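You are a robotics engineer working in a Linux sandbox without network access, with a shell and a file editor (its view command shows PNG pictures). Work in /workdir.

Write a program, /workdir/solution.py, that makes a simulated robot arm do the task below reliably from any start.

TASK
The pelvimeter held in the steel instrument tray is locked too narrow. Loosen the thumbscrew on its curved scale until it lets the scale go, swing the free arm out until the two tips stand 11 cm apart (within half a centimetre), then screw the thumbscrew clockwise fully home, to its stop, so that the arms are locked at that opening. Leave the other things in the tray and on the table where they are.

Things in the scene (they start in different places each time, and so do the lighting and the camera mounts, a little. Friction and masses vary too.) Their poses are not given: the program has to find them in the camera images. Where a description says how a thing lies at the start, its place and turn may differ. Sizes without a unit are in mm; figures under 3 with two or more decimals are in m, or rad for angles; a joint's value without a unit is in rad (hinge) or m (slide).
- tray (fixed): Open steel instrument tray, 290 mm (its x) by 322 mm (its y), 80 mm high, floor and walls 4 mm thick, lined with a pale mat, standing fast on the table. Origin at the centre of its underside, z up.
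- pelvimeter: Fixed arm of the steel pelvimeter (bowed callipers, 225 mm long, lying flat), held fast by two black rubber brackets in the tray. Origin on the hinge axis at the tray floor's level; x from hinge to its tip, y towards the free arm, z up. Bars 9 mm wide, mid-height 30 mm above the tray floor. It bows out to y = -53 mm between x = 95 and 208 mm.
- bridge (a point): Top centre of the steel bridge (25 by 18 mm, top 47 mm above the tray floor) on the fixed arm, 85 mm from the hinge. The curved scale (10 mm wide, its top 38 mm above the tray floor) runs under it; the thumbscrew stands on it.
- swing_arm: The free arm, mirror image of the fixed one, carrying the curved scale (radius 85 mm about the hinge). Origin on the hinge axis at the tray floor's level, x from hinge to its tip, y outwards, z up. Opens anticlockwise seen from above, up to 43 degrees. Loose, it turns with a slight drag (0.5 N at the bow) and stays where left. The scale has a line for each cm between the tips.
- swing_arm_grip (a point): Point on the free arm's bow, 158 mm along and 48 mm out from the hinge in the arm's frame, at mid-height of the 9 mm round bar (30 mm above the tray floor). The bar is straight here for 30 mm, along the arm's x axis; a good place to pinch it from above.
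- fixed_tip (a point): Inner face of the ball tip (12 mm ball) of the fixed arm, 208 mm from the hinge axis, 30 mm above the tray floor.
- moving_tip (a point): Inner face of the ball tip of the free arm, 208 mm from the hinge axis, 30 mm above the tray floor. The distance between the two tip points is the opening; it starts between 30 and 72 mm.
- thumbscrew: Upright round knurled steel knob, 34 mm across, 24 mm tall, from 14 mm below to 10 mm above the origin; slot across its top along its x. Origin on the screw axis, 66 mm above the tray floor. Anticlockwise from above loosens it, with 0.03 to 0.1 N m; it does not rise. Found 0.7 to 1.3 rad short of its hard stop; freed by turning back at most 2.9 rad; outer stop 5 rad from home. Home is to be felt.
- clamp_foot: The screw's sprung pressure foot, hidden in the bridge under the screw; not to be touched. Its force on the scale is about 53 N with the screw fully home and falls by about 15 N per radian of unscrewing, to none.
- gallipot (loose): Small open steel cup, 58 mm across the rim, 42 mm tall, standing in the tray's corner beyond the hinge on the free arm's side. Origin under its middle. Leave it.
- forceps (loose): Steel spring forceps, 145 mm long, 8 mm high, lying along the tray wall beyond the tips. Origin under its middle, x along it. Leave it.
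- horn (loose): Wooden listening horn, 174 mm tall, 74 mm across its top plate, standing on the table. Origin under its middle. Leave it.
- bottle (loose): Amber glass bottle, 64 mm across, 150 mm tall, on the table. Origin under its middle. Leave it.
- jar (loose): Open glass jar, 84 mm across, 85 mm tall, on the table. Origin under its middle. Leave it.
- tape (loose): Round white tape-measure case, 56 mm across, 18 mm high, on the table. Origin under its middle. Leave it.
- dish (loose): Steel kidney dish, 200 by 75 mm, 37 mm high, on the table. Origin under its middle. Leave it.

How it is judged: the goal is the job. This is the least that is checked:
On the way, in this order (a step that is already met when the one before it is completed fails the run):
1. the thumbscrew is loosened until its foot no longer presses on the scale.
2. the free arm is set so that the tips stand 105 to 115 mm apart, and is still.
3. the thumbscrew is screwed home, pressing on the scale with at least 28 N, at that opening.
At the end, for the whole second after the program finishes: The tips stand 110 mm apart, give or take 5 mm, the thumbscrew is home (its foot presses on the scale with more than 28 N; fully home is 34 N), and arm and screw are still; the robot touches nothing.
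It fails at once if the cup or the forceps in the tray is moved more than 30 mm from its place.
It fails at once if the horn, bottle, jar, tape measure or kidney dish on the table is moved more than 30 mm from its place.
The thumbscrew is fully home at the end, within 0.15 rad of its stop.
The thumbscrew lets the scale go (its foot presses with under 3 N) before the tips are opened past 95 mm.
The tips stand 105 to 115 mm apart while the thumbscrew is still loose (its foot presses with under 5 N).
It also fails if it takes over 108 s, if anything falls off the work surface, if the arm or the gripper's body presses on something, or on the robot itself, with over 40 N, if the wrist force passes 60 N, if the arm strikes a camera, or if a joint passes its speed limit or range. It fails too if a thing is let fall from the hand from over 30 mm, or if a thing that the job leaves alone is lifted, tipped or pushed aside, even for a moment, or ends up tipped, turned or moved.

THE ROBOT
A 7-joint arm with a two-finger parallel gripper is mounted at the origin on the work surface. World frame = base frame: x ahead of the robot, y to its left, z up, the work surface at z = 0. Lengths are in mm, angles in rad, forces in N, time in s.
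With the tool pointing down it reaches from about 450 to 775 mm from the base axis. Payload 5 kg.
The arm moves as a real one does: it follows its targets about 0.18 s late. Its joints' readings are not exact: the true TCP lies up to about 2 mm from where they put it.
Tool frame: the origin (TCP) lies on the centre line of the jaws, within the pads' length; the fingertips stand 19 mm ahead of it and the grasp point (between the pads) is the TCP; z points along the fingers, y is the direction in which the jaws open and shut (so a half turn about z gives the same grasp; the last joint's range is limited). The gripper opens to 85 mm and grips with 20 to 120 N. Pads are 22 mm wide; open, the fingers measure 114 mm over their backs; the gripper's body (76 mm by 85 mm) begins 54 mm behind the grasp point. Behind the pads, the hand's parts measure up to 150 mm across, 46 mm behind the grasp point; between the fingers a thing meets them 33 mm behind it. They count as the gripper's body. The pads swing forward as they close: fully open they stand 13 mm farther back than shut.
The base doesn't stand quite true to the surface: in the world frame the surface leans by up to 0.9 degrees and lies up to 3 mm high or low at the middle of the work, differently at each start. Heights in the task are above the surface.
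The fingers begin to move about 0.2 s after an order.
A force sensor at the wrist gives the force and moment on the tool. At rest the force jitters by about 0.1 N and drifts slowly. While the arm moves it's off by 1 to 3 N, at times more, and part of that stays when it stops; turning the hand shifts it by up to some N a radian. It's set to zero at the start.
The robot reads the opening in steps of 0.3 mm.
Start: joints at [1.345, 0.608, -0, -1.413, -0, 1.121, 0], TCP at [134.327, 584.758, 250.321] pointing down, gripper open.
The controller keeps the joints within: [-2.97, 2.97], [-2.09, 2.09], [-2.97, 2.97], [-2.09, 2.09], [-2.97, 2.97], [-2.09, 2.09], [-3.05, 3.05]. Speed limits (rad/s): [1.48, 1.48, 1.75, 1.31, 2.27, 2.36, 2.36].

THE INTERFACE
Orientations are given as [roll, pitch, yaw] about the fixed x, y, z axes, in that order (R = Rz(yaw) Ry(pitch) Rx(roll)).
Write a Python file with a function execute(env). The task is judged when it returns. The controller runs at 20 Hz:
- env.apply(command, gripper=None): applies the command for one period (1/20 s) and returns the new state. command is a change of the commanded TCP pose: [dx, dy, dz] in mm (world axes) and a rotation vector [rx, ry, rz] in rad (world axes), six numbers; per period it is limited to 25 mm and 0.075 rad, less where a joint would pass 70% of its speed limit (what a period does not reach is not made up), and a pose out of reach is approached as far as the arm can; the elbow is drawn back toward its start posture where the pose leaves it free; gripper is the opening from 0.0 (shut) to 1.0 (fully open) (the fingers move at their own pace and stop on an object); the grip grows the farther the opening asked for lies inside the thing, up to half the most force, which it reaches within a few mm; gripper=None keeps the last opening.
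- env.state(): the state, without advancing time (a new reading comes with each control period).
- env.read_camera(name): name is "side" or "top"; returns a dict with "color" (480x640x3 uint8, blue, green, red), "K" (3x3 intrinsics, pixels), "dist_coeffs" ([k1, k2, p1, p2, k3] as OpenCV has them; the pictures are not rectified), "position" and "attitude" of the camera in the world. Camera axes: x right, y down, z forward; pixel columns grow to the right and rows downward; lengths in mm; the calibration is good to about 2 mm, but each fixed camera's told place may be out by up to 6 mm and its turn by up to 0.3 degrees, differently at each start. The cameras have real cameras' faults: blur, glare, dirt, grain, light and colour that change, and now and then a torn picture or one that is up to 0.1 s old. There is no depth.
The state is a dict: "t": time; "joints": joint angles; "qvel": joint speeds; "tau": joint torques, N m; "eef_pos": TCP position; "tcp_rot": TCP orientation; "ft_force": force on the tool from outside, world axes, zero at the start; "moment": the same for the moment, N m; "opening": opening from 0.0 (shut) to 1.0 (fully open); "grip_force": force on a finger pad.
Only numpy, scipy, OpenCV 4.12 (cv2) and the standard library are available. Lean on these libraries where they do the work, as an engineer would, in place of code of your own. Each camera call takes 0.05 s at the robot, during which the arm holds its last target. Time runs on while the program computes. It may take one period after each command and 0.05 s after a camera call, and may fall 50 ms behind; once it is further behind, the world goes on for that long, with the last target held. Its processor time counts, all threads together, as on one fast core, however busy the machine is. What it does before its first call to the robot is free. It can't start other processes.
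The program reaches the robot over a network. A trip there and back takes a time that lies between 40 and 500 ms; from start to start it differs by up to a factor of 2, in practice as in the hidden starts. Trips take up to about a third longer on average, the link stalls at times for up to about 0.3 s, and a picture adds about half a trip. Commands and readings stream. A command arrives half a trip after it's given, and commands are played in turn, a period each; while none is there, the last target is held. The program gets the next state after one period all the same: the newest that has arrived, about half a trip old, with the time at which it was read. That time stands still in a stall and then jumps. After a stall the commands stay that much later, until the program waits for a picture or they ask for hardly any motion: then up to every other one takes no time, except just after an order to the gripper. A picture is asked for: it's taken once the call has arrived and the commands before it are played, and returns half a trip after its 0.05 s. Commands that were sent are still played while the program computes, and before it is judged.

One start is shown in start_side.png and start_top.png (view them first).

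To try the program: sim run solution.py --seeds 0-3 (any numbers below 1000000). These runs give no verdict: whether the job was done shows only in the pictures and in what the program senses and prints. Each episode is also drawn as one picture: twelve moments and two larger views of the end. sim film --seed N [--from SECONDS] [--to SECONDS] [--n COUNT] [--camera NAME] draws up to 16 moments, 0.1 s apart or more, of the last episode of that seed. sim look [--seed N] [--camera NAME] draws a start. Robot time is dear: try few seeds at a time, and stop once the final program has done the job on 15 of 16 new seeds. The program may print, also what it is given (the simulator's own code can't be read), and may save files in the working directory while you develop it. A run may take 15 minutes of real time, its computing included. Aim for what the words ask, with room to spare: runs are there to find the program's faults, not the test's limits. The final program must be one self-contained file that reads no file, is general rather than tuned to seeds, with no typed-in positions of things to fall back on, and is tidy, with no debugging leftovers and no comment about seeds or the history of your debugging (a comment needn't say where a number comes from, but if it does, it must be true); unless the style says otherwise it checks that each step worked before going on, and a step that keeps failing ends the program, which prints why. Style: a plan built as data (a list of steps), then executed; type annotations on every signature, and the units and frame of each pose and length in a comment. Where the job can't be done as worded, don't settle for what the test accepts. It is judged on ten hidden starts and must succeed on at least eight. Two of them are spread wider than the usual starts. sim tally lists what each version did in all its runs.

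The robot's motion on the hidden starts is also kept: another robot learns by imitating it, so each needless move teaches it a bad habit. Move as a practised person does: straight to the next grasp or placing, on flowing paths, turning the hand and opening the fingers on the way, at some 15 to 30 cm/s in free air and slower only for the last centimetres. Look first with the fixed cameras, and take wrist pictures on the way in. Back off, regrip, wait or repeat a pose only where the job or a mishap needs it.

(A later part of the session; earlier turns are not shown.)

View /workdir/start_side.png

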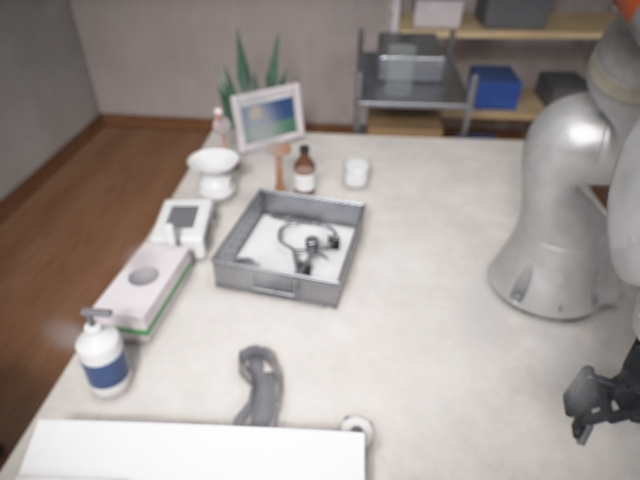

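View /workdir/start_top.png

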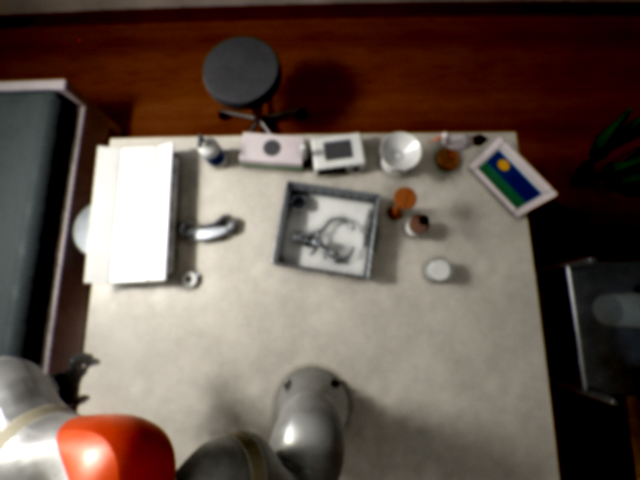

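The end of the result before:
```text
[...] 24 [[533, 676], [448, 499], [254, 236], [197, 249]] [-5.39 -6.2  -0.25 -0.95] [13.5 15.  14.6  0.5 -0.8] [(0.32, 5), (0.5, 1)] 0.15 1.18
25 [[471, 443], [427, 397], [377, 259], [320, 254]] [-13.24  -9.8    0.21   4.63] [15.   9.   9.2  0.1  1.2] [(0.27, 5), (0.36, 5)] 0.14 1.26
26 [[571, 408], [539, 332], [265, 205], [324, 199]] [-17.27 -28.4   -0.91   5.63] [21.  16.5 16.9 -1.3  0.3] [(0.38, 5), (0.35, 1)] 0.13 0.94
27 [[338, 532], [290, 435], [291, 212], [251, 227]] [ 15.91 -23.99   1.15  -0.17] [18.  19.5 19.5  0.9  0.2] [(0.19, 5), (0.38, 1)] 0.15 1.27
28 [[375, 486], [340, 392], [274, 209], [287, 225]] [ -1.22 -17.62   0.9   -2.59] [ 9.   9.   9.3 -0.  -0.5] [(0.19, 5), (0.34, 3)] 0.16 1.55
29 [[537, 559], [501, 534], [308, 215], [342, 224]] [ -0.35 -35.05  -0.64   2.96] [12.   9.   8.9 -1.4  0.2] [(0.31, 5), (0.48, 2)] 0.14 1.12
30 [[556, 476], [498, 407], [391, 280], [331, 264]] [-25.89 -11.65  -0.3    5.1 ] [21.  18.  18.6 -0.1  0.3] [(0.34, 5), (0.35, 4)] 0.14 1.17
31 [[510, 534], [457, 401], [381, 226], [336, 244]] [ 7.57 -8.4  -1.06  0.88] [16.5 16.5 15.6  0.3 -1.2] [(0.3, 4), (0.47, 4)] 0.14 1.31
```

```bash
cd /workdir; python3 - <<'E'
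import json
G=json.load(open('G.json'));G.update(blur=1.3,blurt=1.7,mat=4,bl=16,kx=82,sa=.98,so=.15,lam=1.);json.dump(G,open('G.json','w'))
s=open('vis.py').read()
s+='''
def layers(v,pose,box,eye,sect):
    S=solids(eye,pose[3]); L=labels(v,pose,box,S)
    return S,L
def sectors(v,pose,box,n=12):
    c=v.project(np.r_[pose[:2],40]); y,x=np.mgrid[box[1]:box[3],box[0]:box[2]]
    a=np.arctan2(y-c[1],x-c[0])/(2*np.pi)*n
    return np.array([np.maximum(0,1-np.abs((a-i+n/2)%n-n/2)) for i in range(n)],np.float32)[...,None]
def tray_only(eye):
    S=solids(eye,.25); return S
def parts(v,pose,box,eye):
    inner=SQ*(TRAY_HALF-4); rim=SQ*(TRAY_HALF+G['rimo'])
    rods=[rod(rim[i],rim[(i+1)%4],G['rimz'],G['rimw']) for i in range(4)]
    sil=labels(v,pose,box,[[np.vstack(rods+[at_height(SQ*TRAY_HALF,0)])]])
    r=labels(v,pose,box,[rods])
    m=labels(v,pose,box,[[at_height(inner,G['mat'])]])*labels(v,pose,box,[[at_height(SQ*(TRAY_HALF-3.5),80)]])
    return np.array([seen(v,x*255)/255 for x in (sil,m,r)])
def score2(v,pose,box,eye,W,lam):
    P=parts(v,pose,box,eye);E=crop(v,box);W=W[...,0].reshape(len(W),-1)
    c=W@(P*E).sum(-1).reshape(3,-1).T
    Gm=(W@np.einsum('ihwc,jhwc->hwij',P,P).reshape(-1,9)).reshape(-1,3,3)+np.diag(lam)
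    return (c*np.linalg.solve(Gm,c[...,None])[...,0]).sum()
'''
open('vis.py','w').write(s)
E
cat > t2.py <<'E'
import pickle,sys
from vis import *
from scipy.optimize import minimize
T=pickle.load(open('poses.pkl','rb'))
lam=eval(sys.argv[1])
def run(k):
    v=View(pickle.load(open(f'data/g{k}.pkl','rb'))[0]); p=T[k][0].copy();p[2]=T[k][1][2];p[4:]=0
    box=window(v,p,12);W=sectors(v,p,box,int(sys.argv[2]));eye=eye_in(v,p)
    f=lambda x:-score2(v,np.r_[p[:2]+x[:2],p[2]+x[2]*.01,p[3:]],box,eye,W,lam)
    g=[np.array([i,j,0.]) for i in range(-15,16,3) for j in range(-15,22,3)];x=min(g,key=f)
    x=minimize(f,x,method='Nelder-Mead',options=dict(initial_simplex=np.vstack([x,x+np.eye(3)*1.5]),xatol=.1,fatol=1)).x
    return [np.r_[p[:2]+x[:2],p[2]+x[2]*.01,T[k][1][3],0,0],T[k][1]]
from multiprocessing import Pool
R=Pool(4).map(run,range(32)); pickle.dump(R,open('poses2.pkl','wb')); R=np.array(R); D=(R[:,0]-R[:,1])[:,:3]*[1,1,57.3];print(lam,D.mean(0),D.std(0))
E
export OPENBLAS_NUM_THREADS=1; python3 t1.py | tail -1;  python3 t2.py [.1,.1,100] 12; python3 t2.py [.1,.1,.2] 12;python3 t2.py [.1,1,1] 12;  python3 t2.py [.1,.1,1] 12; sed -i 's/poses.pkl/poses2.pkl/' ov3.py; python3 ov3.py
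```

View /workdir/v0.png

```text
[ -4.2341598  -14.25832937   0.02558034   0.84616851] [9.55753425 9.12039886 0.68926781 2.57792772]
[0.1, 0.1, 100] [-0.75416281 -4.22444224  0.03804878] [ 7.22035484 14.33135421  0.67527999]
[0.1, 0.1, 0.2] [ 1.06822986 -3.51593891  0.01399202] [ 7.18956499 12.77965683  0.72445969]
[0.1, 1, 1] [ 0.35503655 -5.47562444  0.08989428] [ 7.32521053 12.93304953  0.70094523]
[0.1, 0.1, 1] [ 0.13505178 -3.03636389  0.00629627] [ 7.04383709 14.26974343  0.69494661]
```

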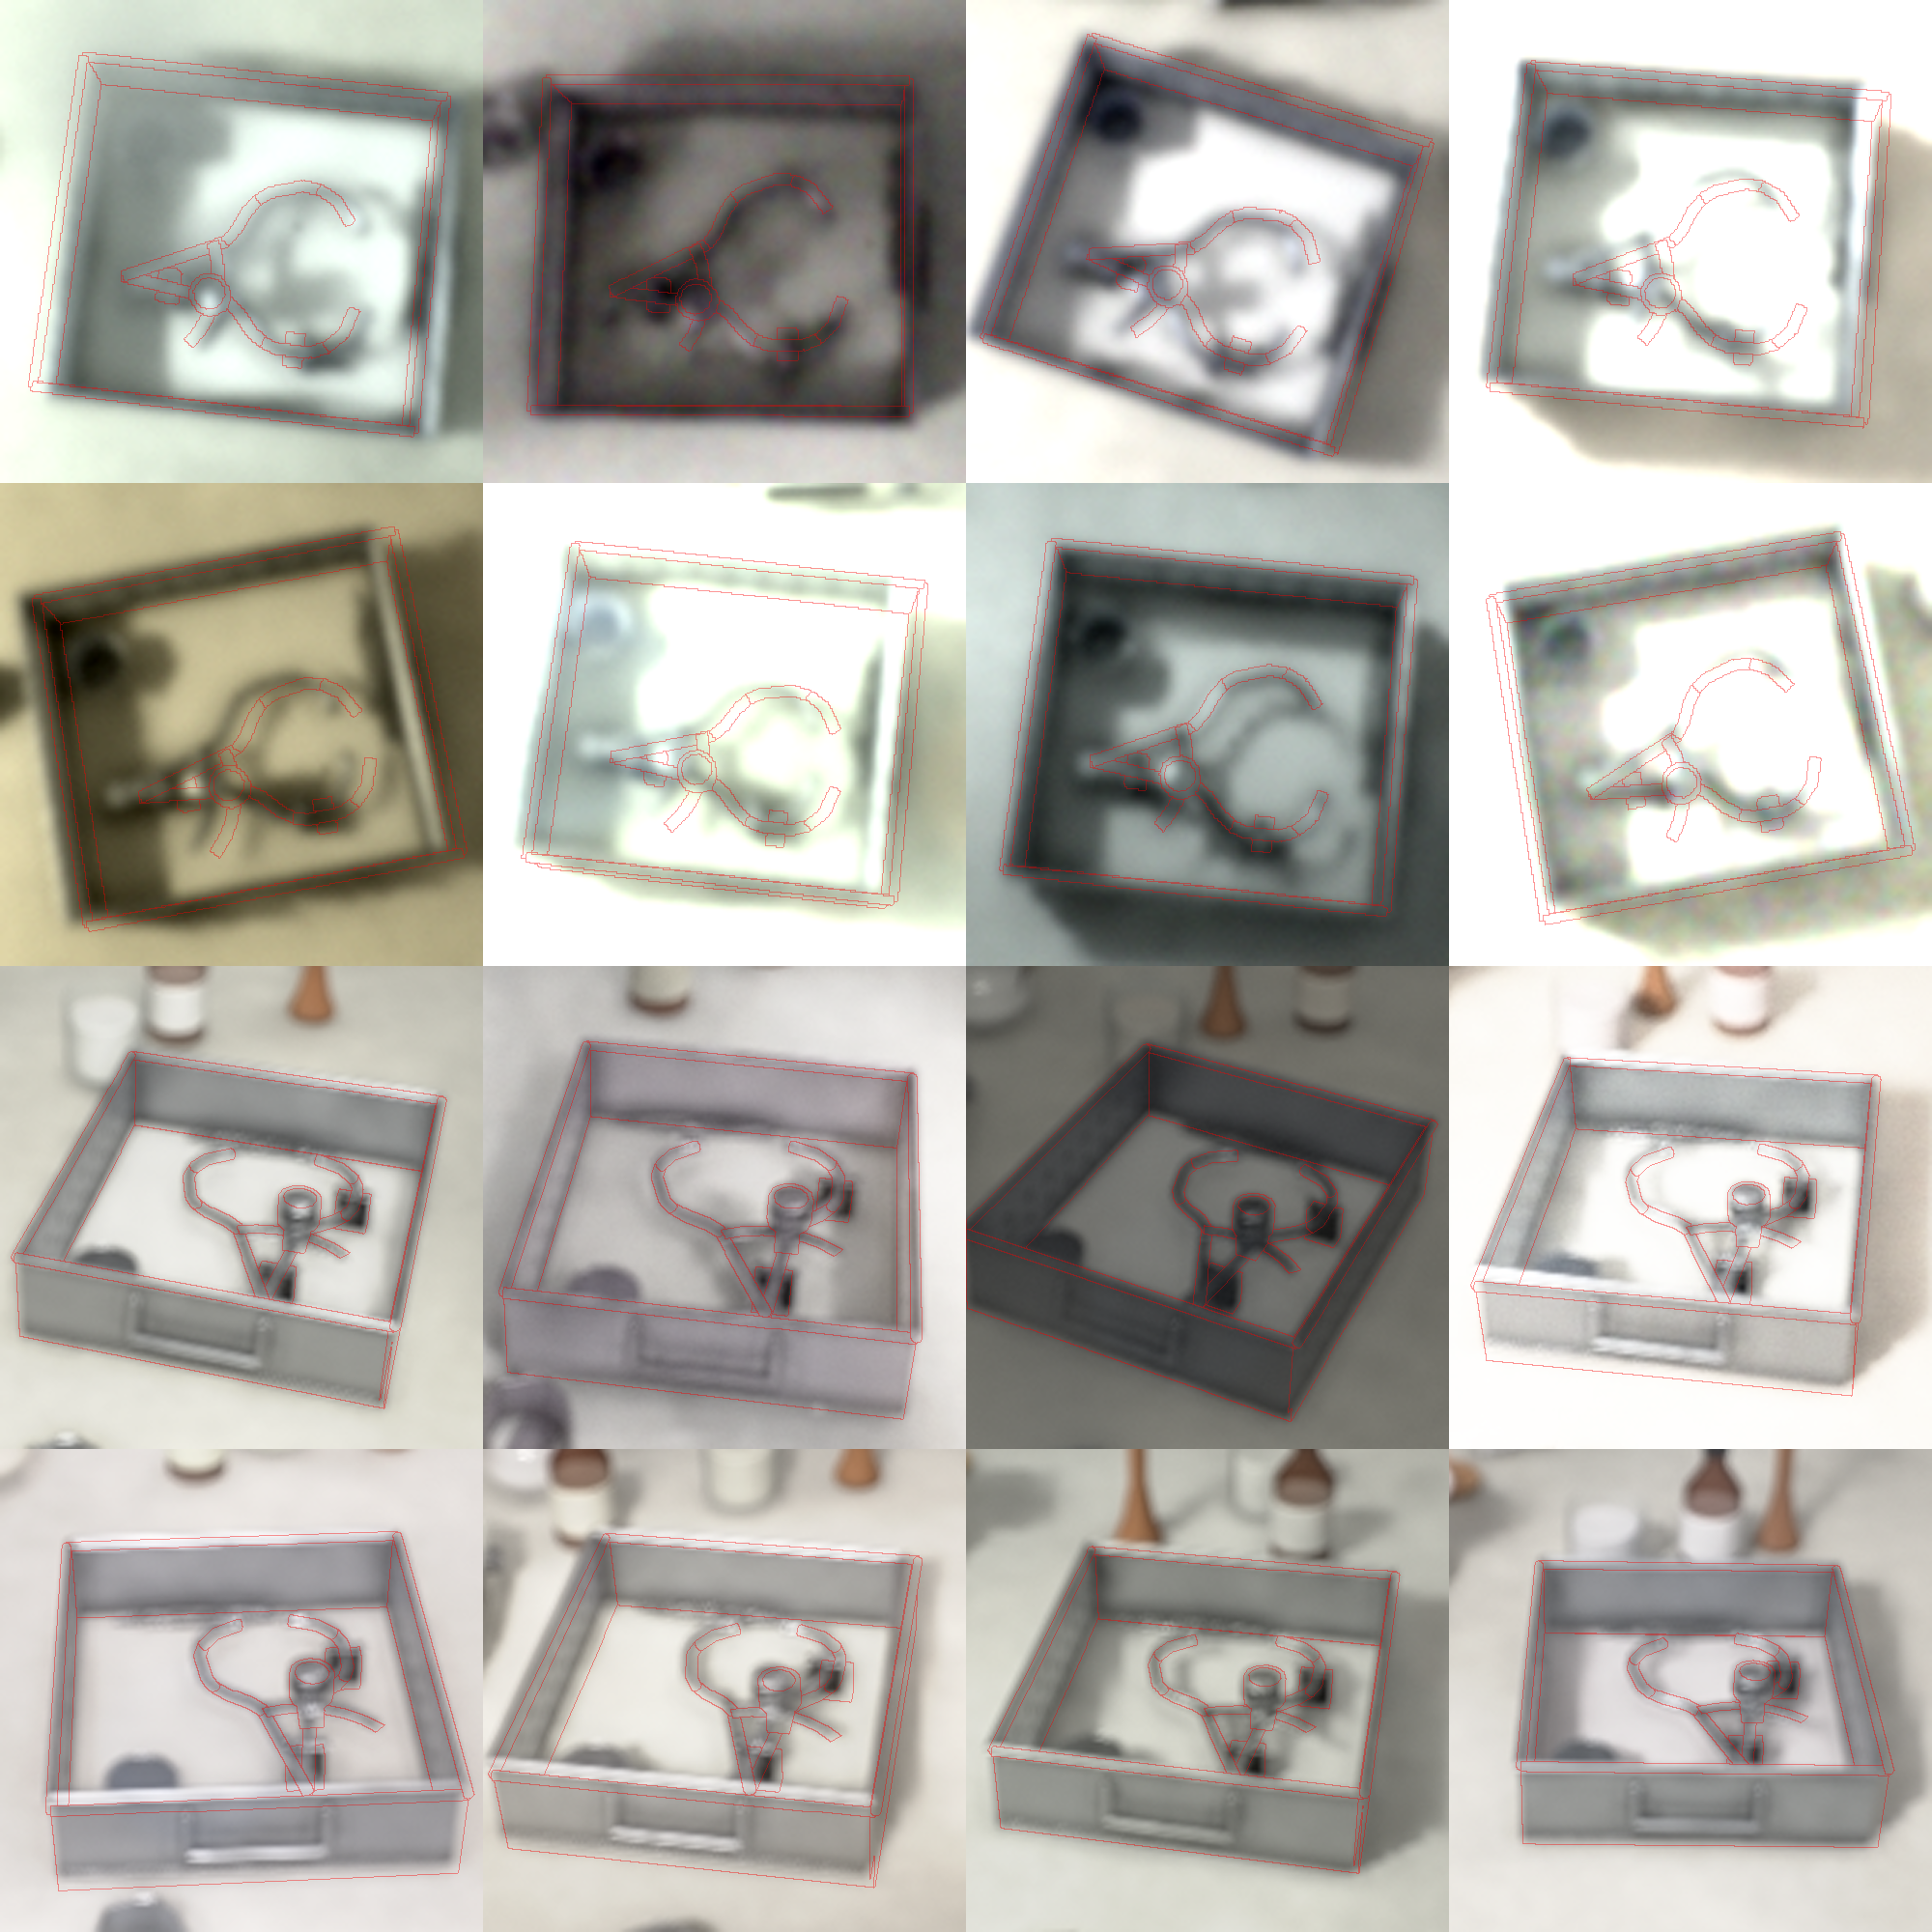

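```bash
cd /workdir; cat > ex1.py <<'E'
import numpy as np, pickle
def execute(env):
    k=3
    T=pickle.load(open('/workdir/trays.pkl','rb'))[k]; p=(T[0]+T[1])/2; psi=p[2]-np.pi/2
    R=np.array([[np.cos(psi),-np.sin(psi)],[np.sin(psi),np.cos(psi)]]); K=p[:2]+R@[-105+83,-50]
    s=env.state(); cur=np.r_[s['eef_pos'],s['tcp_rot'][2]]; log=[]
    def step(t,g):
        nonlocal cur,s
        d=t-cur;cur=t.copy(); s=env.apply([*d[:3],0,0,d[3]],g/85); log.append((t.copy(),g,s))
    def move(t,T,g):
        a=cur.copy();n=int(T*20)
        for i in range(1,n+1): u=i/n; step(a+(np.array(t)-a)*(u*u*(3-2*u)),g)
    move([*K,160,psi+.2],4,60); move([*K,74,psi+.2],1.2,60); move(cur,1,60)
    F0=s['ft_force']; g=60
    while g>33 and np.linalg.norm(s['ft_force']-F0)<4: g-=.25; step(cur,g)
    move(cur,1.5,g)
    for it in range(40):
        y=np.array([np.sin(cur[3]),-np.cos(cur[3]),0]); f=(s['ft_force']-F0)@y
        if abs(f)>2: move(cur+np.r_[y*np.clip(f/15,-1,1),0],.2,g)
        elif g>32: g-=1
        else: break
        move(cur,.7,g)
    move(cur,1,g)
    for i in range(140):
        f=s['ft_force']-F0
        if np.linalg.norm(f)>35: break
        step(cur+np.r_[np.clip(f[:2]*.004,-.2,.2),0,.0225],g)
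    move(cur,1,g);move(cur,1,60);move(cur+[0,0,60,0],1,60)
    pickle.dump(log,open('/workdir/log.pkl','wb'))
E
cat > show.py <<'E'
import pickle,sys,numpy as np
np.set_printoptions(precision=2,suppress=True,linewidth=220,floatmode='fixed')
L=pickle.load(open(sys.argv[1],'rb'));a,b,n=map(int,sys.argv[2:5])
for i in range(a,min(b,len(L)),n):
    t,g,s=L[i][:3]; print(i,'%.2f'%s['t'],t,'%.1f|'%g,s['eef_pos']-t[:3],'%.2f'%s['tcp_rot'][2],'op%.1f gf%.0f'%(s['opening']*85,s['grip_force']),s['ft_force'].round(1),'%.3f'%s['moment'][2],'q7 %.2f'%s['joints'][6],*L[i][3:])
E
sim run ex1.py --seeds 3; python3 show.py log.pkl 0 1000 4
```

```text
seed 3: ran (30.61 s)
  peaks (forces smoothed over 0.04 s; joint_speed as a share of its limit): {'wrist_N': 41.54, 'joint_speed': 0.32}
seed 3 drawn, picture: /workdir/pics/film_33_3.png
1 run
0 0.00 [134.52 584.48 250.28   1.34] 60.0| [-0.20  0.28  0.04] 1.34 op84.9 gf0 [0.00 0.00 0.00] -0.003 q7 0.00
4 0.15 [139.08 577.95 249.31   1.31] 60.0| [-4.75  6.80  1.01] 1.34 op84.9 gf0 [-0.00  0.00 -0.00] 0.001 q7 0.00
8 0.36 [149.21 563.46 247.15   1.25] 60.0| [-13.66  19.52   2.90] 1.34 op77.4 gf0 [-0.30  0.00 -0.80] -0.006 q7 0.00
12 0.56 [164.26 541.92 243.94   1.15] 60.0| [-22.96  32.88   4.88] 1.30 op60.0 gf0 [-0.70  0.30  0.50] -0.000 q7 0.02
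16 0.76 [183.61 514.24 239.82   1.03] 60.0| [-31.25  44.90   6.67] 1.23 op60.0 gf0 [-1.10  0.20 -0.50] 0.012 q7 0.06
20 0.96 [206.60 481.33 234.92   0.88] 60.0| [-38.36  55.32   8.22] 1.13 op60.0 gf0 [-0.30  0.50 -0.60] 0.001 q7 0.12
24 1.15 [232.62 444.10 229.37   0.72] 60.0| [-45.18  65.36   9.72] 1.01 op60.0 gf0 [-0.80  0.40 -0.70] 0.001 q7 0.18
28 1.35 [261.03 403.46 223.32   0.53] 60.0| [-50.05  72.64  10.79] 0.86 op60.0 gf0 [-0.70 -0.80  1.30] 0.001 q7 0.25
32 1.56 [291.18 360.32 216.89   0.34] 60.0| [-52.58  76.57  11.36] 0.68 op60.0 gf0 [-0.70 -1.40 -1.30] 0.005 q7 0.32
36 1.75 [322.44 315.58 210.23   0.14] 60.0| [-56.28  82.08  12.16] 0.51 op60.0 gf0 [ 0.70 -1.10  0.90] -0.001 q7 0.39
40 1.96 [354.18 270.16 203.47  -0.06] 60.0| [-56.42  82.43  12.18] 0.30 op60.0 gf0 [ 1.40 -2.10 -0.70] -0.006 q7 0.46
44 2.16 [385.76 224.97 196.74  -0.27] 60.0| [-56.70  82.92  12.21] 0.10 op60.0 gf0 [-1.00 -0.50 -0.60] -0.002 q7 0.52
48 2.36 [416.55 180.92 190.18  -0.46] 60.0| [-55.82  81.80  12.07] -0.10 op60.0 gf0 [ 0.60  0.70 -1.10] -0.007 q7 0.57
52 2.56 [445.91 138.92 183.92  -0.65] 60.0| [-53.94  78.92  11.58] -0.30 op60.0 gf0 [-1.00 -0.20  0.10] -0.004 q7 0.63
56 2.76 [473.20  99.87 178.10  -0.83] 60.0| [-50.92  74.47  10.99] -0.50 op60.0 gf0 [ 0.80 -0.50  0.40] -0.006 q7 0.68
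60 2.96 [497.78  64.68 172.86  -0.98] 60.0| [-47.52  69.47  10.30] -0.67 op60.0 gf0 [ 0.50 -1.10 -1.40] 0.002 q7 0.73
64 3.16 [519.04  34.27 168.34  -1.12] 60.0| [-42.16  61.63   9.18] -0.85 op60.0 gf0 [-1.20 -0.10 -1.40] -0.009 q7 0.79
68 3.36 [536.31   9.55 164.65  -1.23] 60.0| [-35.47  51.82   7.76] -1.00 op60.0 gf0 [-0.20 -2.30 -1.20] -0.005 q7 0.86
72 3.56 [548.98  -8.58 161.95  -1.31] 60.0| [-27.61  40.29   6.04] -1.13 op60.0 gf0 [-0.90 -0.10 -0.10] -0.006 q7 0.92
76 3.75 [556.40 -19.20 160.37  -1.36] 60.0| [-19.13  27.89   4.24] -1.23 op60.0 gf0 [-0.40 -0.50 -0.20] -0.003 q7 0.98
80 3.96 [558.15 -21.69 159.56  -1.37] 60.0| [-8.51 12.39  2.29] -1.31 op60.0 gf0 [ 0.00 -0.90 -0.10] -0.006 q7 1.04
84 4.15 [558.15 -21.69 150.36  -1.37] 60.0| [-2.19  3.15 10.09] -1.36 op60.0 gf0 [ 0.30 -1.10 -1.00] -0.009 q7 1.08
88 4.36 [558.15 -21.69 132.79  -1.37] 60.0| [-0.25  0.37 24.94] -1.37 op60.0 gf0 [-0.30 -1.50  0.10] -0.003 q7 1.10
92 4.55 [558.15 -21.69 111.64  -1.37] 60.0| [ 0.04  0.00 36.07] -1.37 op60.0 gf0 [-0.30  0.10  0.20] -0.003 q7 1.11
96 4.76 [558.15 -21.69  91.68  -1.37] 60.0| [ 0.11 -0.06 37.69] -1.37 op60.0 gf0 [-0.60 -0.10 -0.80] -0.005 q7 1.12
100 4.96 [558.15 -21.69  77.70  -1.37] 60.0| [ 0.10 -0.07 31.11] -1.37 op60.0 gf0 [-0.50 -0.30 -0.90] -0.003 q7 1.12
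104 5.16 [558.15 -21.69  74.00  -1.37] 60.0| [ 0.04 -0.06 16.08] -1.37 op60.0 gf0 [ 0.10 -0.90 -1.00] -0.010 q7 1.13
108 5.36 [558.15 -21.69  74.00  -1.37] 60.0| [-0.04 -0.04  3.99] -1.37 op60.0 gf0 [ 0.10 -0.50 -0.70] 0.000 q7 1.14
112 5.56 [558.15 -21.69  74.00  -1.37] 60.0| [-0.04 -0.02  0.54] -1.37 op60.0 gf0 [ 0.20 -0.50 -0.70] -0.001 q7 1.15
116 5.76 [558.15 -21.69  74.00  -1.37] 60.0| [-0.01 -0.00  0.06] -1.37 op60.0 gf0 [ 0.30 -0.40 -0.30] 0.001 q7 1.16
120 5.96 [558.15 -21.69  74.00  -1.37] 60.0| [-0.01 -0.00  0.00] -1.37 op60.0 gf0 [ 0.10 -0.60 -0.40] 0.004 q7 1.17
124 6.15 [558.15 -21.69  74.00  -1.37] 59.8| [-0.01 -0.00 -0.01] -1.37 op60.0 gf0 [ 0.10 -0.40 -0.50] 0.003 q7 1.18
128 6.36 [558.15 -21.69  74.00  -1.37] 58.8| [-0.01 -0.00 -0.01] -1.37 op60.0 gf0 [ 0.20 -0.50 -0.40] 0.004 q7 1.19
132 6.56 [558.15 -21.69  74.00  -1.37] 57.8| [-0.00 -0.01 -0.00] -1.37 op59.7 gf0 [ 0.20 -0.50 -0.30] -0.001 q7 1.20
136 6.76 [558.15 -21.69  74.00  -1.37] 56.8| [-0.00 -0.01 -0.00] -1.37 op58.6 gf0 [ 0.20 -0.20 -0.40] -0.003 q7 1.21
140 6.95 [558.15 -21.69  74.00  -1.37] 55.8| [-0.01 -0.00 -0.01] -1.37 op57.8 gf0 [ 0.10 -0.30 -0.50] -0.001 q7 1.22
144 7.16 [558.15 -21.69  74.00  -1.37] 54.8| [-0.00 -0.01 -0.00] -1.37 op56.8 gf0 [ 0.10 -0.50 -0.10] 0.004 q7 1.23
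148 7.32 [558.15 -21.69  74.00  -1.37] 53.8| [-0.00  0.00 -0.00] -1.37 op56.0 gf0 [ 0.00 -0.40 -0.40] -0.003 q7 1.23
152 7.56 [558.15 -21.69  74.00  -1.37] 52.8| [ 0.00 -0.01 -0.00] -1.37 op54.9 gf0 [ 0.10 -0.40 -0.30] 0.004 q7 1.24
156 7.76 [558.15 -21.69  74.00  -1.37] 51.8| [-0.00 -0.01 -0.00] -1.37 op54.1 gf0 [ 0.10 -0.50 -0.30] -0.002 q7 1.25
160 7.96 [558.15 -21.69  74.00  -1.37] 50.8| [ 0.00  0.00 -0.00] -1.37 op53.0 gf0 [ 0.10 -0.60 -0.30] 0.004 q7 1.25
164 8.16 [558.15 -21.69  74.00  -1.37] 49.8| [-0.00 -0.00 -0.00] -1.37 op51.9 gf0 [ 0.10 -0.50 -0.40] 0.003 q7 1.26
168 8.36 [558.15 -21.69  74.00  -1.37] 48.8| [ 0.00 -0.00 -0.00] -1.37 op51.1 gf0 [-0.00 -0.50 -0.20] 0.004 q7 1.26
172 8.56 [558.15 -21.69  74.00  -1.37] 47.8| [ 0.00  0.00 -0.00] -1.37 op50.1 gf0 [ 0.20 -0.40 -0.50] 0.002 q7 1.27
176 8.75 [558.15 -21.69  74.00  -1.37] 46.8| [ 0.00  0.00 -0.00] -1.37 op49.0 gf0 [ 0.20 -0.50 -0.30] 0.001 q7 1.27
180 8.95 [558.15 -21.69  74.00  -1.37] 45.8| [ 0.00 -0.00 -0.00] -1.37 op47.9 gf0 [-0.10 -0.50 -0.30] 0.004 q7 1.27
184 9.15 [558.15 -21.69  74.00  -1.37] 44.8| [ 0.00 -0.00  0.00] -1.37 op47.1 gf0 [ 0.00 -0.60 -0.30] -0.001 q7 1.28
188 9.36 [558.15 -21.69  74.00  -1.37] 43.8| [-0.00 -0.00 -0.00] -1.37 op46.1 gf0 [ 0.10 -0.50 -0.20] 0.001 q7 1.28
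192 9.56 [558.15 -21.69  74.00  -1.37] 42.8| [ 0.00 -0.00 -0.00] -1.37 op45.0 gf0 [ 0.10 -0.60 -0.30] 0.000 q7 1.28
196 9.76 [558.15 -21.69  74.00  -1.37] 41.8| [ 0.00 -0.00 -0.00] -1.37 op43.9 gf0 [ 0.10 -0.40 -0.20] 0.003 q7 1.29
200 9.96 [558.15 -21.69  74.00  -1.37] 40.8| [ 0.00 -0.01 -0.00] -1.37 op43.1 gf0 [-0.00 -0.50 -0.30] -0.000 q7 1.29
204 10.16 [558.15 -21.69  74.00  -1.37] 39.8| [ 0.00 -0.01 -0.00] -1.37 op42.0 gf0 [ 0.10 -0.40 -0.30] -0.003 q7 1.29
208 10.35 [558.15 -21.69  74.00  -1.37] 38.8| [ 0.00 -0.00 -0.00] -1.37 op41.0 gf0 [ 0.00 -0.50 -0.30] 0.001 q7 1.30
212 10.56 [558.15 -21.69  74.00  -1.37] 37.8| [ 0.00 -0.00 -0.00] -1.37 op39.9 gf0 [ 0.00 -0.30 -0.30] -0.005 q7 1.30
216 10.76 [558.15 -21.69  74.00  -1.37] 36.8| [-0.21 -0.05 -0.02] -1.37 op39.1 gf1 [-2.90 -1.20  1.50] -0.028 q7 1.30
220 10.96 [558.15 -21.69  74.00  -1.37] 36.5| [-0.53 -0.12 -0.06] -1.37 op38.0 gf4 [-7.40 -1.90  5.60] -0.061 q7 1.30
224 11.15 [558.15 -21.69  74.00  -1.37] 36.5| [-0.85 -0.18 -0.09] -1.37 op37.2 gf6 [-11.30  -3.10   8.80] -0.098 q7 1.30
228 11.36 [558.15 -21.69  74.00  -1.37] 36.5| [-1.02 -0.23 -0.10] -1.37 op36.7 gf7 [-13.70  -3.30  10.10] -0.106 q7 1.31
232 11.56 [558.15 -21.69  74.00  -1.37] 36.5| [-1.02 -0.22 -0.10] -1.37 op36.7 gf7 [-13.70  -3.30  10.00] -0.107 q7 1.31
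236 11.76 [558.15 -21.69  74.00  -1.37] 36.5| [-1.01 -0.22 -0.09] -1.37 op36.7 gf7 [-13.70  -3.30  10.10] -0.111 q7 1.31
240 11.95 [558.15 -21.69  74.00  -1.37] 36.5| [-1.02 -0.22 -0.10] -1.37 op36.7 gf7 [-13.60  -3.30  10.00] -0.111 q7 1.31
244 12.16 [558.15 -21.69  74.00  -1.37] 36.5| [-1.02 -0.22 -0.10] -1.37 op36.7 gf7 [-13.70  -3.30  10.00] -0.109 q7 1.31
248 12.35 [558.00 -21.72  74.00  -1.37] 36.5| [-0.87 -0.19 -0.10] -1.37 op36.7 gf7 [-13.60  -3.10  10.20] -0.109 q7 1.31
252 12.56 [557.23 -21.88  74.00  -1.37] 36.5| [-0.09 -0.03 -0.09] -1.37 op36.7 gf7 [-13.70  -3.20  10.30] -0.113 q7 1.31
256 12.76 [557.23 -21.88  74.00  -1.37] 36.5| [-0.21 -0.05 -0.09] -1.37 op36.7 gf5 [-10.80  -2.50   7.60] -0.082 q7 1.32
260 12.96 [557.23 -21.88  74.00  -1.37] 36.5| [-0.38 -0.09 -0.05] -1.37 op36.7 gf3 [-6.60 -1.60  4.50] -0.054 q7 1.32
264 13.16 [557.23 -21.88  74.00  -1.37] 36.5| [-0.41 -0.09 -0.04] -1.37 op36.7 gf3 [-6.10 -1.50  3.80] -0.056 q7 1.32
268 13.36 [556.89 -21.95  74.00  -1.37] 36.5| [-0.08 -0.03 -0.04] -1.37 op36.7 gf3 [-5.90 -1.50  3.90] -0.044 q7 1.32
272 13.56 [556.83 -21.96  74.00  -1.37] 36.5| [-0.04 -0.02 -0.04] -1.37 op36.7 gf2 [-5.30 -1.30  2.70] -0.039 q7 1.32
276 13.76 [556.83 -21.96  74.00  -1.37] 36.5| [-0.14 -0.03 -0.02] -1.37 op36.4 gf1 [-3.10 -0.80  1.60] -0.032 q7 1.32
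280 13.95 [556.83 -21.96  74.00  -1.37] 36.5| [-0.16 -0.03 -0.02] -1.37 op36.4 gf1 [-2.60 -0.70  1.40] -0.024 q7 1.32
284 14.16 [556.80 -21.97  74.00  -1.37] 36.5| [-0.14 -0.03 -0.02] -1.37 op36.4 gf1 [-2.60 -0.70  1.30] -0.022 q7 1.32
288 14.36 [556.66 -22.00  74.00  -1.37] 36.5| [ 0.01 -0.00 -0.02] -1.37 op36.4 gf1 [-2.60 -0.70  1.10] -0.027 q7 1.32
292 14.56 [556.66 -22.00  74.00  -1.37] 36.5| [-0.03 -0.01 -0.01] -1.37 op36.4 gf1 [-1.80 -0.50  0.20] -0.019 q7 1.32
296 14.75 [556.66 -22.00  74.00  -1.37] 36.5| [-0.06 -0.02 -0.00] -1.37 op36.4 gf0 [-1.50 -0.30 -0.00] -0.009 q7 1.32
300 14.96 [556.66 -22.00  74.00  -1.37] 36.5| [-0.07 -0.01 -0.00] -1.37 op36.4 gf0 [-1.40 -0.30  0.00] -0.008 q7 1.32
304 15.15 [556.66 -22.00  74.00  -1.37] 35.5| [-0.06 -0.02 -0.01] -1.37 op36.4 gf0 [-1.40 -0.30  0.10] -0.012 q7 1.32
308 15.36 [556.66 -22.00  74.00  -1.37] 35.5| [-0.06 -0.02 -0.01] -1.37 op36.4 gf0 [-1.50 -0.40  0.20] -0.013 q7 1.32
312 15.56 [556.66 -22.00  74.00  -1.37] 35.5| [-0.36 -0.08 -0.05] -1.37 op35.6 gf2 [-4.90 -1.40  2.70] -0.041 q7 1.32
316 15.75 [556.61 -22.01  74.00  -1.37] 35.5| [-0.31 -0.07 -0.05] -1.37 op35.6 gf2 [-4.90 -1.50  2.50] -0.045 q7 1.32
320 15.96 [556.32 -22.06  74.00  -1.37] 35.5| [-0.03 -0.02 -0.04] -1.37 op35.6 gf2 [-5.10 -1.50  2.50] -0.044 q7 1.33
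324 16.16 [556.32 -22.06  74.00  -1.37] 35.5| [-0.10 -0.05 -0.03] -1.37 op35.6 gf2 [-3.60 -1.30  1.60] -0.027 q7 1.33
328 16.35 [556.32 -22.06  74.00  -1.37] 35.5| [-0.15 -0.07 -0.02] -1.37 op35.6 gf1 [-2.50 -1.40  1.10] -0.010 q7 1.33
332 16.56 [556.32 -22.06  74.00  -1.37] 35.5| [-0.16 -0.08 -0.02] -1.37 op35.6 gf1 [-2.70 -1.60  1.00] -0.000 q7 1.33
336 16.76 [556.18 -22.09  74.00  -1.37] 35.5| [-0.01 -0.06 -0.02] -1.37 op35.6 gf1 [-2.40 -1.60  1.10] -0.004 q7 1.33
340 16.96 [556.15 -22.10  74.00  -1.37] 35.5| [ 0.00 -0.06 -0.01] -1.37 op35.6 gf1 [-2.30 -1.60  1.00] -0.012 q7 1.33
344 17.15 [556.15 -22.10  74.00  -1.37] 35.5| [-0.05 -0.05 -0.01] -1.37 op35.6 gf1 [-1.30 -1.40  0.20] 0.001 q7 1.33
348 17.36 [556.15 -22.10  74.00  -1.37] 35.5| [-0.06 -0.05 -0.01] -1.37 op35.6 gf0 [-1.20 -1.10  0.00] -0.006 q7 1.33
352 17.56 [556.15 -22.10  74.00  -1.37] 34.5| [-0.06 -0.05 -0.01] -1.37 op35.6 gf0 [-1.30 -1.10 -0.00] -0.002 q7 1.33
356 17.76 [556.15 -22.10  74.00  -1.37] 34.5| [-0.06 -0.05 -0.01] -1.37 op35.6 gf0 [-0.90 -0.90 -0.10] -0.013 q7 1.33
360 17.96 [556.15 -22.10  74.00  -1.37] 34.5| [-0.34 -0.12 -0.04] -1.37 op34.5 gf2 [-5.00 -1.90  2.90] -0.036 q7 1.33
364 18.16 [556.15 -22.10  74.00  -1.37] 34.5| [-0.37 -0.12 -0.05] -1.37 op34.5 gf2 [-5.00 -2.00  3.10] -0.035 q7 1.33
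368 18.36 [555.87 -22.16  74.00  -1.37] 34.5| [-0.07 -0.06 -0.05] -1.37 op34.5 gf2 [-4.90 -1.70  3.00] -0.035 q7 1.33
372 18.56 [555.81 -22.17  74.00  -1.37] 34.5| [-0.04 -0.05 -0.04] -1.37 op34.5 gf2 [-4.40 -1.70  2.60] -0.025 q7 1.33
376 18.76 [555.81 -22.17  74.00  -1.37] 34.5| [-0.13 -0.07 -0.02] -1.37 op34.5 gf1 [-2.60 -1.10  1.40] -0.013 q7 1.33
380 18.96 [555.81 -22.17  74.00  -1.37] 34.5| [-0.15 -0.07 -0.02] -1.37 op34.5 gf1 [-2.30 -1.10  1.30] -0.007 q7 1.33
384 19.16 [555.79 -22.17  74.00  -1.37] 34.5| [-0.12 -0.06 -0.02] -1.37 op34.5 gf1 [-2.20 -1.20  1.10] -0.012 q7 1.33
388 19.36 [555.66 -22.20  74.00  -1.37] 34.5| [ 0.00 -0.04 -0.01] -1.37 op34.5 gf1 [-2.30 -1.30  1.10] -0.007 q7 1.33
392 19.56 [555.66 -22.20  74.00  -1.37] 34.5| [-0.03 -0.04 -0.01] -1.37 op34.5 gf1 [-1.40 -1.00  0.60] -0.003 q7 1.33
396 19.76 [555.66 -22.20  74.00  -1.37] 34.5| [-0.06 -0.04 -0.01] -1.37 op34.5 gf1 [-0.90 -1.00  0.20] -0.003 q7 1.33
400 19.95 [555.66 -22.20  74.00  -1.37] 34.5| [-0.06 -0.04 -0.01] -1.37 op34.5 gf0 [-0.90 -0.90  0.20] -0.004 q7 1.33
404 20.16 [555.66 -22.20  74.00  -1.37] 33.5| [-0.06 -0.04 -0.00] -1.37 op34.5 gf0 [-1.00 -0.90  0.20] -0.003 q7 1.33
408 20.36 [555.66 -22.20  74.00  -1.37] 33.5| [-0.06 -0.05 -0.01] -1.37 op34.5 gf0 [-0.90 -0.90  0.20] 0.001 q7 1.33
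412 20.56 [555.66 -22.20  74.00  -1.37] 33.5| [-0.25 -0.09  0.02] -1.37 op33.7 gf7 [-4.40 -1.30  4.10] -0.012 q7 1.33
416 20.76 [555.61 -22.21  74.00  -1.37] 33.5| [-0.21 -0.08  0.02] -1.37 op33.7 gf7 [-4.30 -1.50  4.20] -0.018 q7 1.33
420 20.95 [555.37 -22.26  74.00  -1.37] 33.5| [ 0.03 -0.03  0.02] -1.37 op33.7 gf7 [-4.20 -1.50  4.30] -0.018 q7 1.33
424 21.16 [555.37 -22.26  74.00  -1.37] 33.5| [-0.01 -0.04  0.03] -1.37 op33.7 gf7 [-2.80 -1.20  3.20] -0.003 q7 1.33
428 21.36 [555.37 -22.26  74.00  -1.37] 33.5| [-0.04 -0.05  0.04] -1.37 op33.7 gf7 [-1.80 -0.90  2.50] 0.004 q7 1.33
432 21.56 [555.37 -22.26  74.00  -1.37] 33.5| [-0.05 -0.05  0.04] -1.37 op33.7 gf7 [-1.60 -0.80  2.40] -0.001 q7 1.33
436 21.76 [555.37 -22.26  74.00  -1.37] 32.5| [-0.05 -0.04  0.04] -1.37 op33.7 gf7 [-1.60 -1.00  2.30] 0.005 q7 1.33
440 21.96 [555.37 -22.26  74.00  -1.37] 32.5| [-0.05 -0.04  0.04] -1.37 op33.7 gf7 [-1.70 -1.10  2.10] 0.006 q7 1.33
444 22.16 [555.37 -22.26  74.00  -1.37] 32.5| [-0.06 -0.06  0.12] -1.37 op32.9 gf27 [-2.80 -0.90  5.80] 0.004 q7 1.33
448 22.36 [555.34 -22.26  74.00  -1.37] 32.5| [-0.02 -0.05  0.12] -1.37 op32.9 gf27 [-2.90 -0.90  6.00] 0.005 q7 1.33
452 22.56 [555.19 -22.30  74.00  -1.37] 32.5| [ 0.13 -0.02  0.12] -1.37 op32.9 gf27 [-2.70 -1.00  6.10] 0.004 q7 1.33
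456 22.76 [555.19 -22.30  74.00  -1.37] 32.5| [ 0.10 -0.02  0.12] -1.37 op32.9 gf26 [-1.50 -0.60  5.20] 0.008 q7 1.33
460 22.96 [555.19 -22.30  74.00  -1.37] 32.5| [ 0.08 -0.02  0.13] -1.37 op32.9 gf26 [-1.00 -0.50  4.70] 0.016 q7 1.33
464 23.16 [555.19 -22.30  74.00  -1.37] 32.5| [ 0.09 -0.02  0.13] -1.37 op32.9 gf26 [-0.80 -0.50  4.50] 0.011 q7 1.33
468 23.36 [555.19 -22.30  74.00  -1.37] 31.5| [ 0.08 -0.02  0.13] -1.37 op32.9 gf26 [-0.60 -0.50  4.60] 0.015 q7 1.33
472 23.56 [555.19 -22.30  74.00  -1.37] 31.5| [ 0.08 -0.02  0.13] -1.37 op32.9 gf26 [-0.80 -0.30  4.70] 0.011 q7 1.33
476 23.76 [555.19 -22.30  74.00  -1.37] 31.5| [ 0.09 -0.02  0.20] -1.37 op32.4 gf48 [-1.80 -0.20  7.90] 0.010 q7 1.33
480 23.96 [555.19 -22.30  74.00  -1.37] 31.5| [ 0.10 -0.02  0.21] -1.37 op32.4 gf48 [-1.80 -0.40  8.00] 0.015 q7 1.33
484 24.16 [555.19 -22.30  74.00  -1.37] 31.5| [ 0.09 -0.02  0.20] -1.37 op32.4 gf48 [-1.70 -0.40  7.80] 0.010 q7 1.33
488 24.36 [555.19 -22.30  74.00  -1.37] 31.5| [ 0.09 -0.02  0.20] -1.37 op32.4 gf48 [-1.90 -0.40  7.90] 0.012 q7 1.33
492 24.56 [555.19 -22.30  74.00  -1.37] 31.5| [ 0.09 -0.02  0.21] -1.37 op32.4 gf48 [-1.70 -0.20  8.00] 0.016 q7 1.33
496 24.76 [555.19 -22.30  74.00  -1.37] 31.5| [ 0.09 -0.03  0.20] -1.37 op32.4 gf48 [-2.00 -0.40  8.10] 0.011 q7 1.33
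500 24.95 [555.18 -22.30  74.00  -1.35] 31.5| [ 0.10 -0.03  0.20] -1.37 op32.4 gf48 [-1.70 -0.30  8.10] 0.009 q7 1.33
504 25.16 [555.15 -22.29  74.00  -1.26] 31.5| [ 0.13 -0.00  0.20] -1.37 op32.4 gf48 [-1.90 -0.30  7.90] -0.003 q7 1.33
508 25.36 [555.10 -22.29  74.00  -1.17] 31.5| [-0.07 -0.01  0.18] -1.33 op32.4 gf48 [-5.30 -0.80 11.70] -0.140 q7 1.29
512 25.56 [554.98 -22.29  74.00  -1.08] 31.5| [-0.38 -0.12  0.14] -1.24 op32.4 gf49 [-10.90  -1.70  16.20] -0.144 q7 1.23
516 25.75 [554.76 -22.33  74.00  -0.99] 31.5| [-0.61 -0.24  0.11] -1.16 op32.4 gf50 [-16.80  -3.30  20.50] -0.192 q7 1.16
520 25.96 [554.46 -22.40  74.00  -0.90] 31.5| [-0.80 -0.38  0.10] -1.07 op32.4 gf50 [-21.40  -7.00  23.10] -0.231 q7 1.08
524 26.16 [554.20 -22.48  74.00  -0.83] 31.5| [-1.00 -0.58  0.07] -0.98 op32.4 gf50 [-23.80  -9.20  27.10] -0.237 q7 1.00
528 26.36 [554.20 -22.48  74.00  -0.83] 31.5| [-1.46 -0.88  0.06] -0.89 op32.4 gf51 [-25.90 -12.10  28.30] -0.260 q7 0.93
532 26.56 [554.20 -22.48  74.00  -0.83] 31.5| [-1.68 -1.05  0.06] -0.84 op32.4 gf51 [-27.00 -12.90  28.50] -0.272 q7 0.88
536 26.75 [554.20 -22.48  74.00  -0.83] 31.5| [-1.70 -1.10  0.06] -0.83 op32.4 gf51 [-26.40 -13.50  28.20] -0.259 q7 0.87
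540 26.96 [554.20 -22.48  74.00  -0.83] 31.5| [-1.71 -1.10  0.07] -0.83 op32.4 gf51 [-26.50 -13.80  28.30] -0.262 q7 0.86
544 27.16 [554.20 -22.48  74.00  -0.83] 60.0| [-1.71 -1.10  0.06] -0.83 op32.4 gf51 [-26.70 -14.00  28.00] -0.266 q7 0.86
548 27.36 [554.20 -22.48  74.00  -0.83] 60.0| [-1.71 -1.11  0.06] -0.83 op32.4 gf51 [-26.40 -14.00  27.90] -0.261 q7 0.85
552 27.56 [554.20 -22.48  74.00  -0.83] 60.0| [-0.84 -0.66 -0.04] -0.83 op38.3 gf0 [ 0.80 -0.00 -1.70] -0.004 q7 0.85
556 27.75 [554.20 -22.48  74.00  -0.83] 60.0| [-0.00 -0.01 -0.00] -0.83 op60.0 gf0 [-0.10 -1.00 -0.70] -0.007 q7 0.85
560 27.95 [554.20 -22.48  74.00  -0.83] 60.0| [ 0.00  0.00 -0.00] -0.83 op60.0 gf0 [ 0.10 -0.90 -0.80] -0.004 q7 0.84
564 28.16 [554.20 -22.48  74.44  -0.83] 60.0| [ 0.00  0.00 -0.44] -0.83 op60.0 gf0 [ 0.00 -1.00 -0.70] -0.010 q7 0.84
568 28.36 [554.20 -22.48  83.38  -0.83] 60.0| [ 0.01 -0.01 -9.37] -0.83 op60.0 gf0 [-0.20 -0.90 -0.70] -0.001 q7 0.83
572 28.56 [554.20 -22.48  99.52  -0.83] 60.0| [ -0.05  -0.00 -23.25] -0.83 op60.0 gf0 [ 0.10 -0.40 -1.40] -0.005 q7 0.83
576 28.76 [554.20 -22.48 117.09  -0.83] 60.0| [ -0.02  -0.01 -30.74] -0.83 op60.0 gf0 [ 0.30 -0.10 -0.70] -0.001 q7 0.83
580 28.96 [554.20 -22.48 130.35  -0.83] 60.0| [  0.06  -0.02 -28.08] -0.83 op60.0 gf0 [-0.10 -1.20 -1.10] -0.002 q7 0.82
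```

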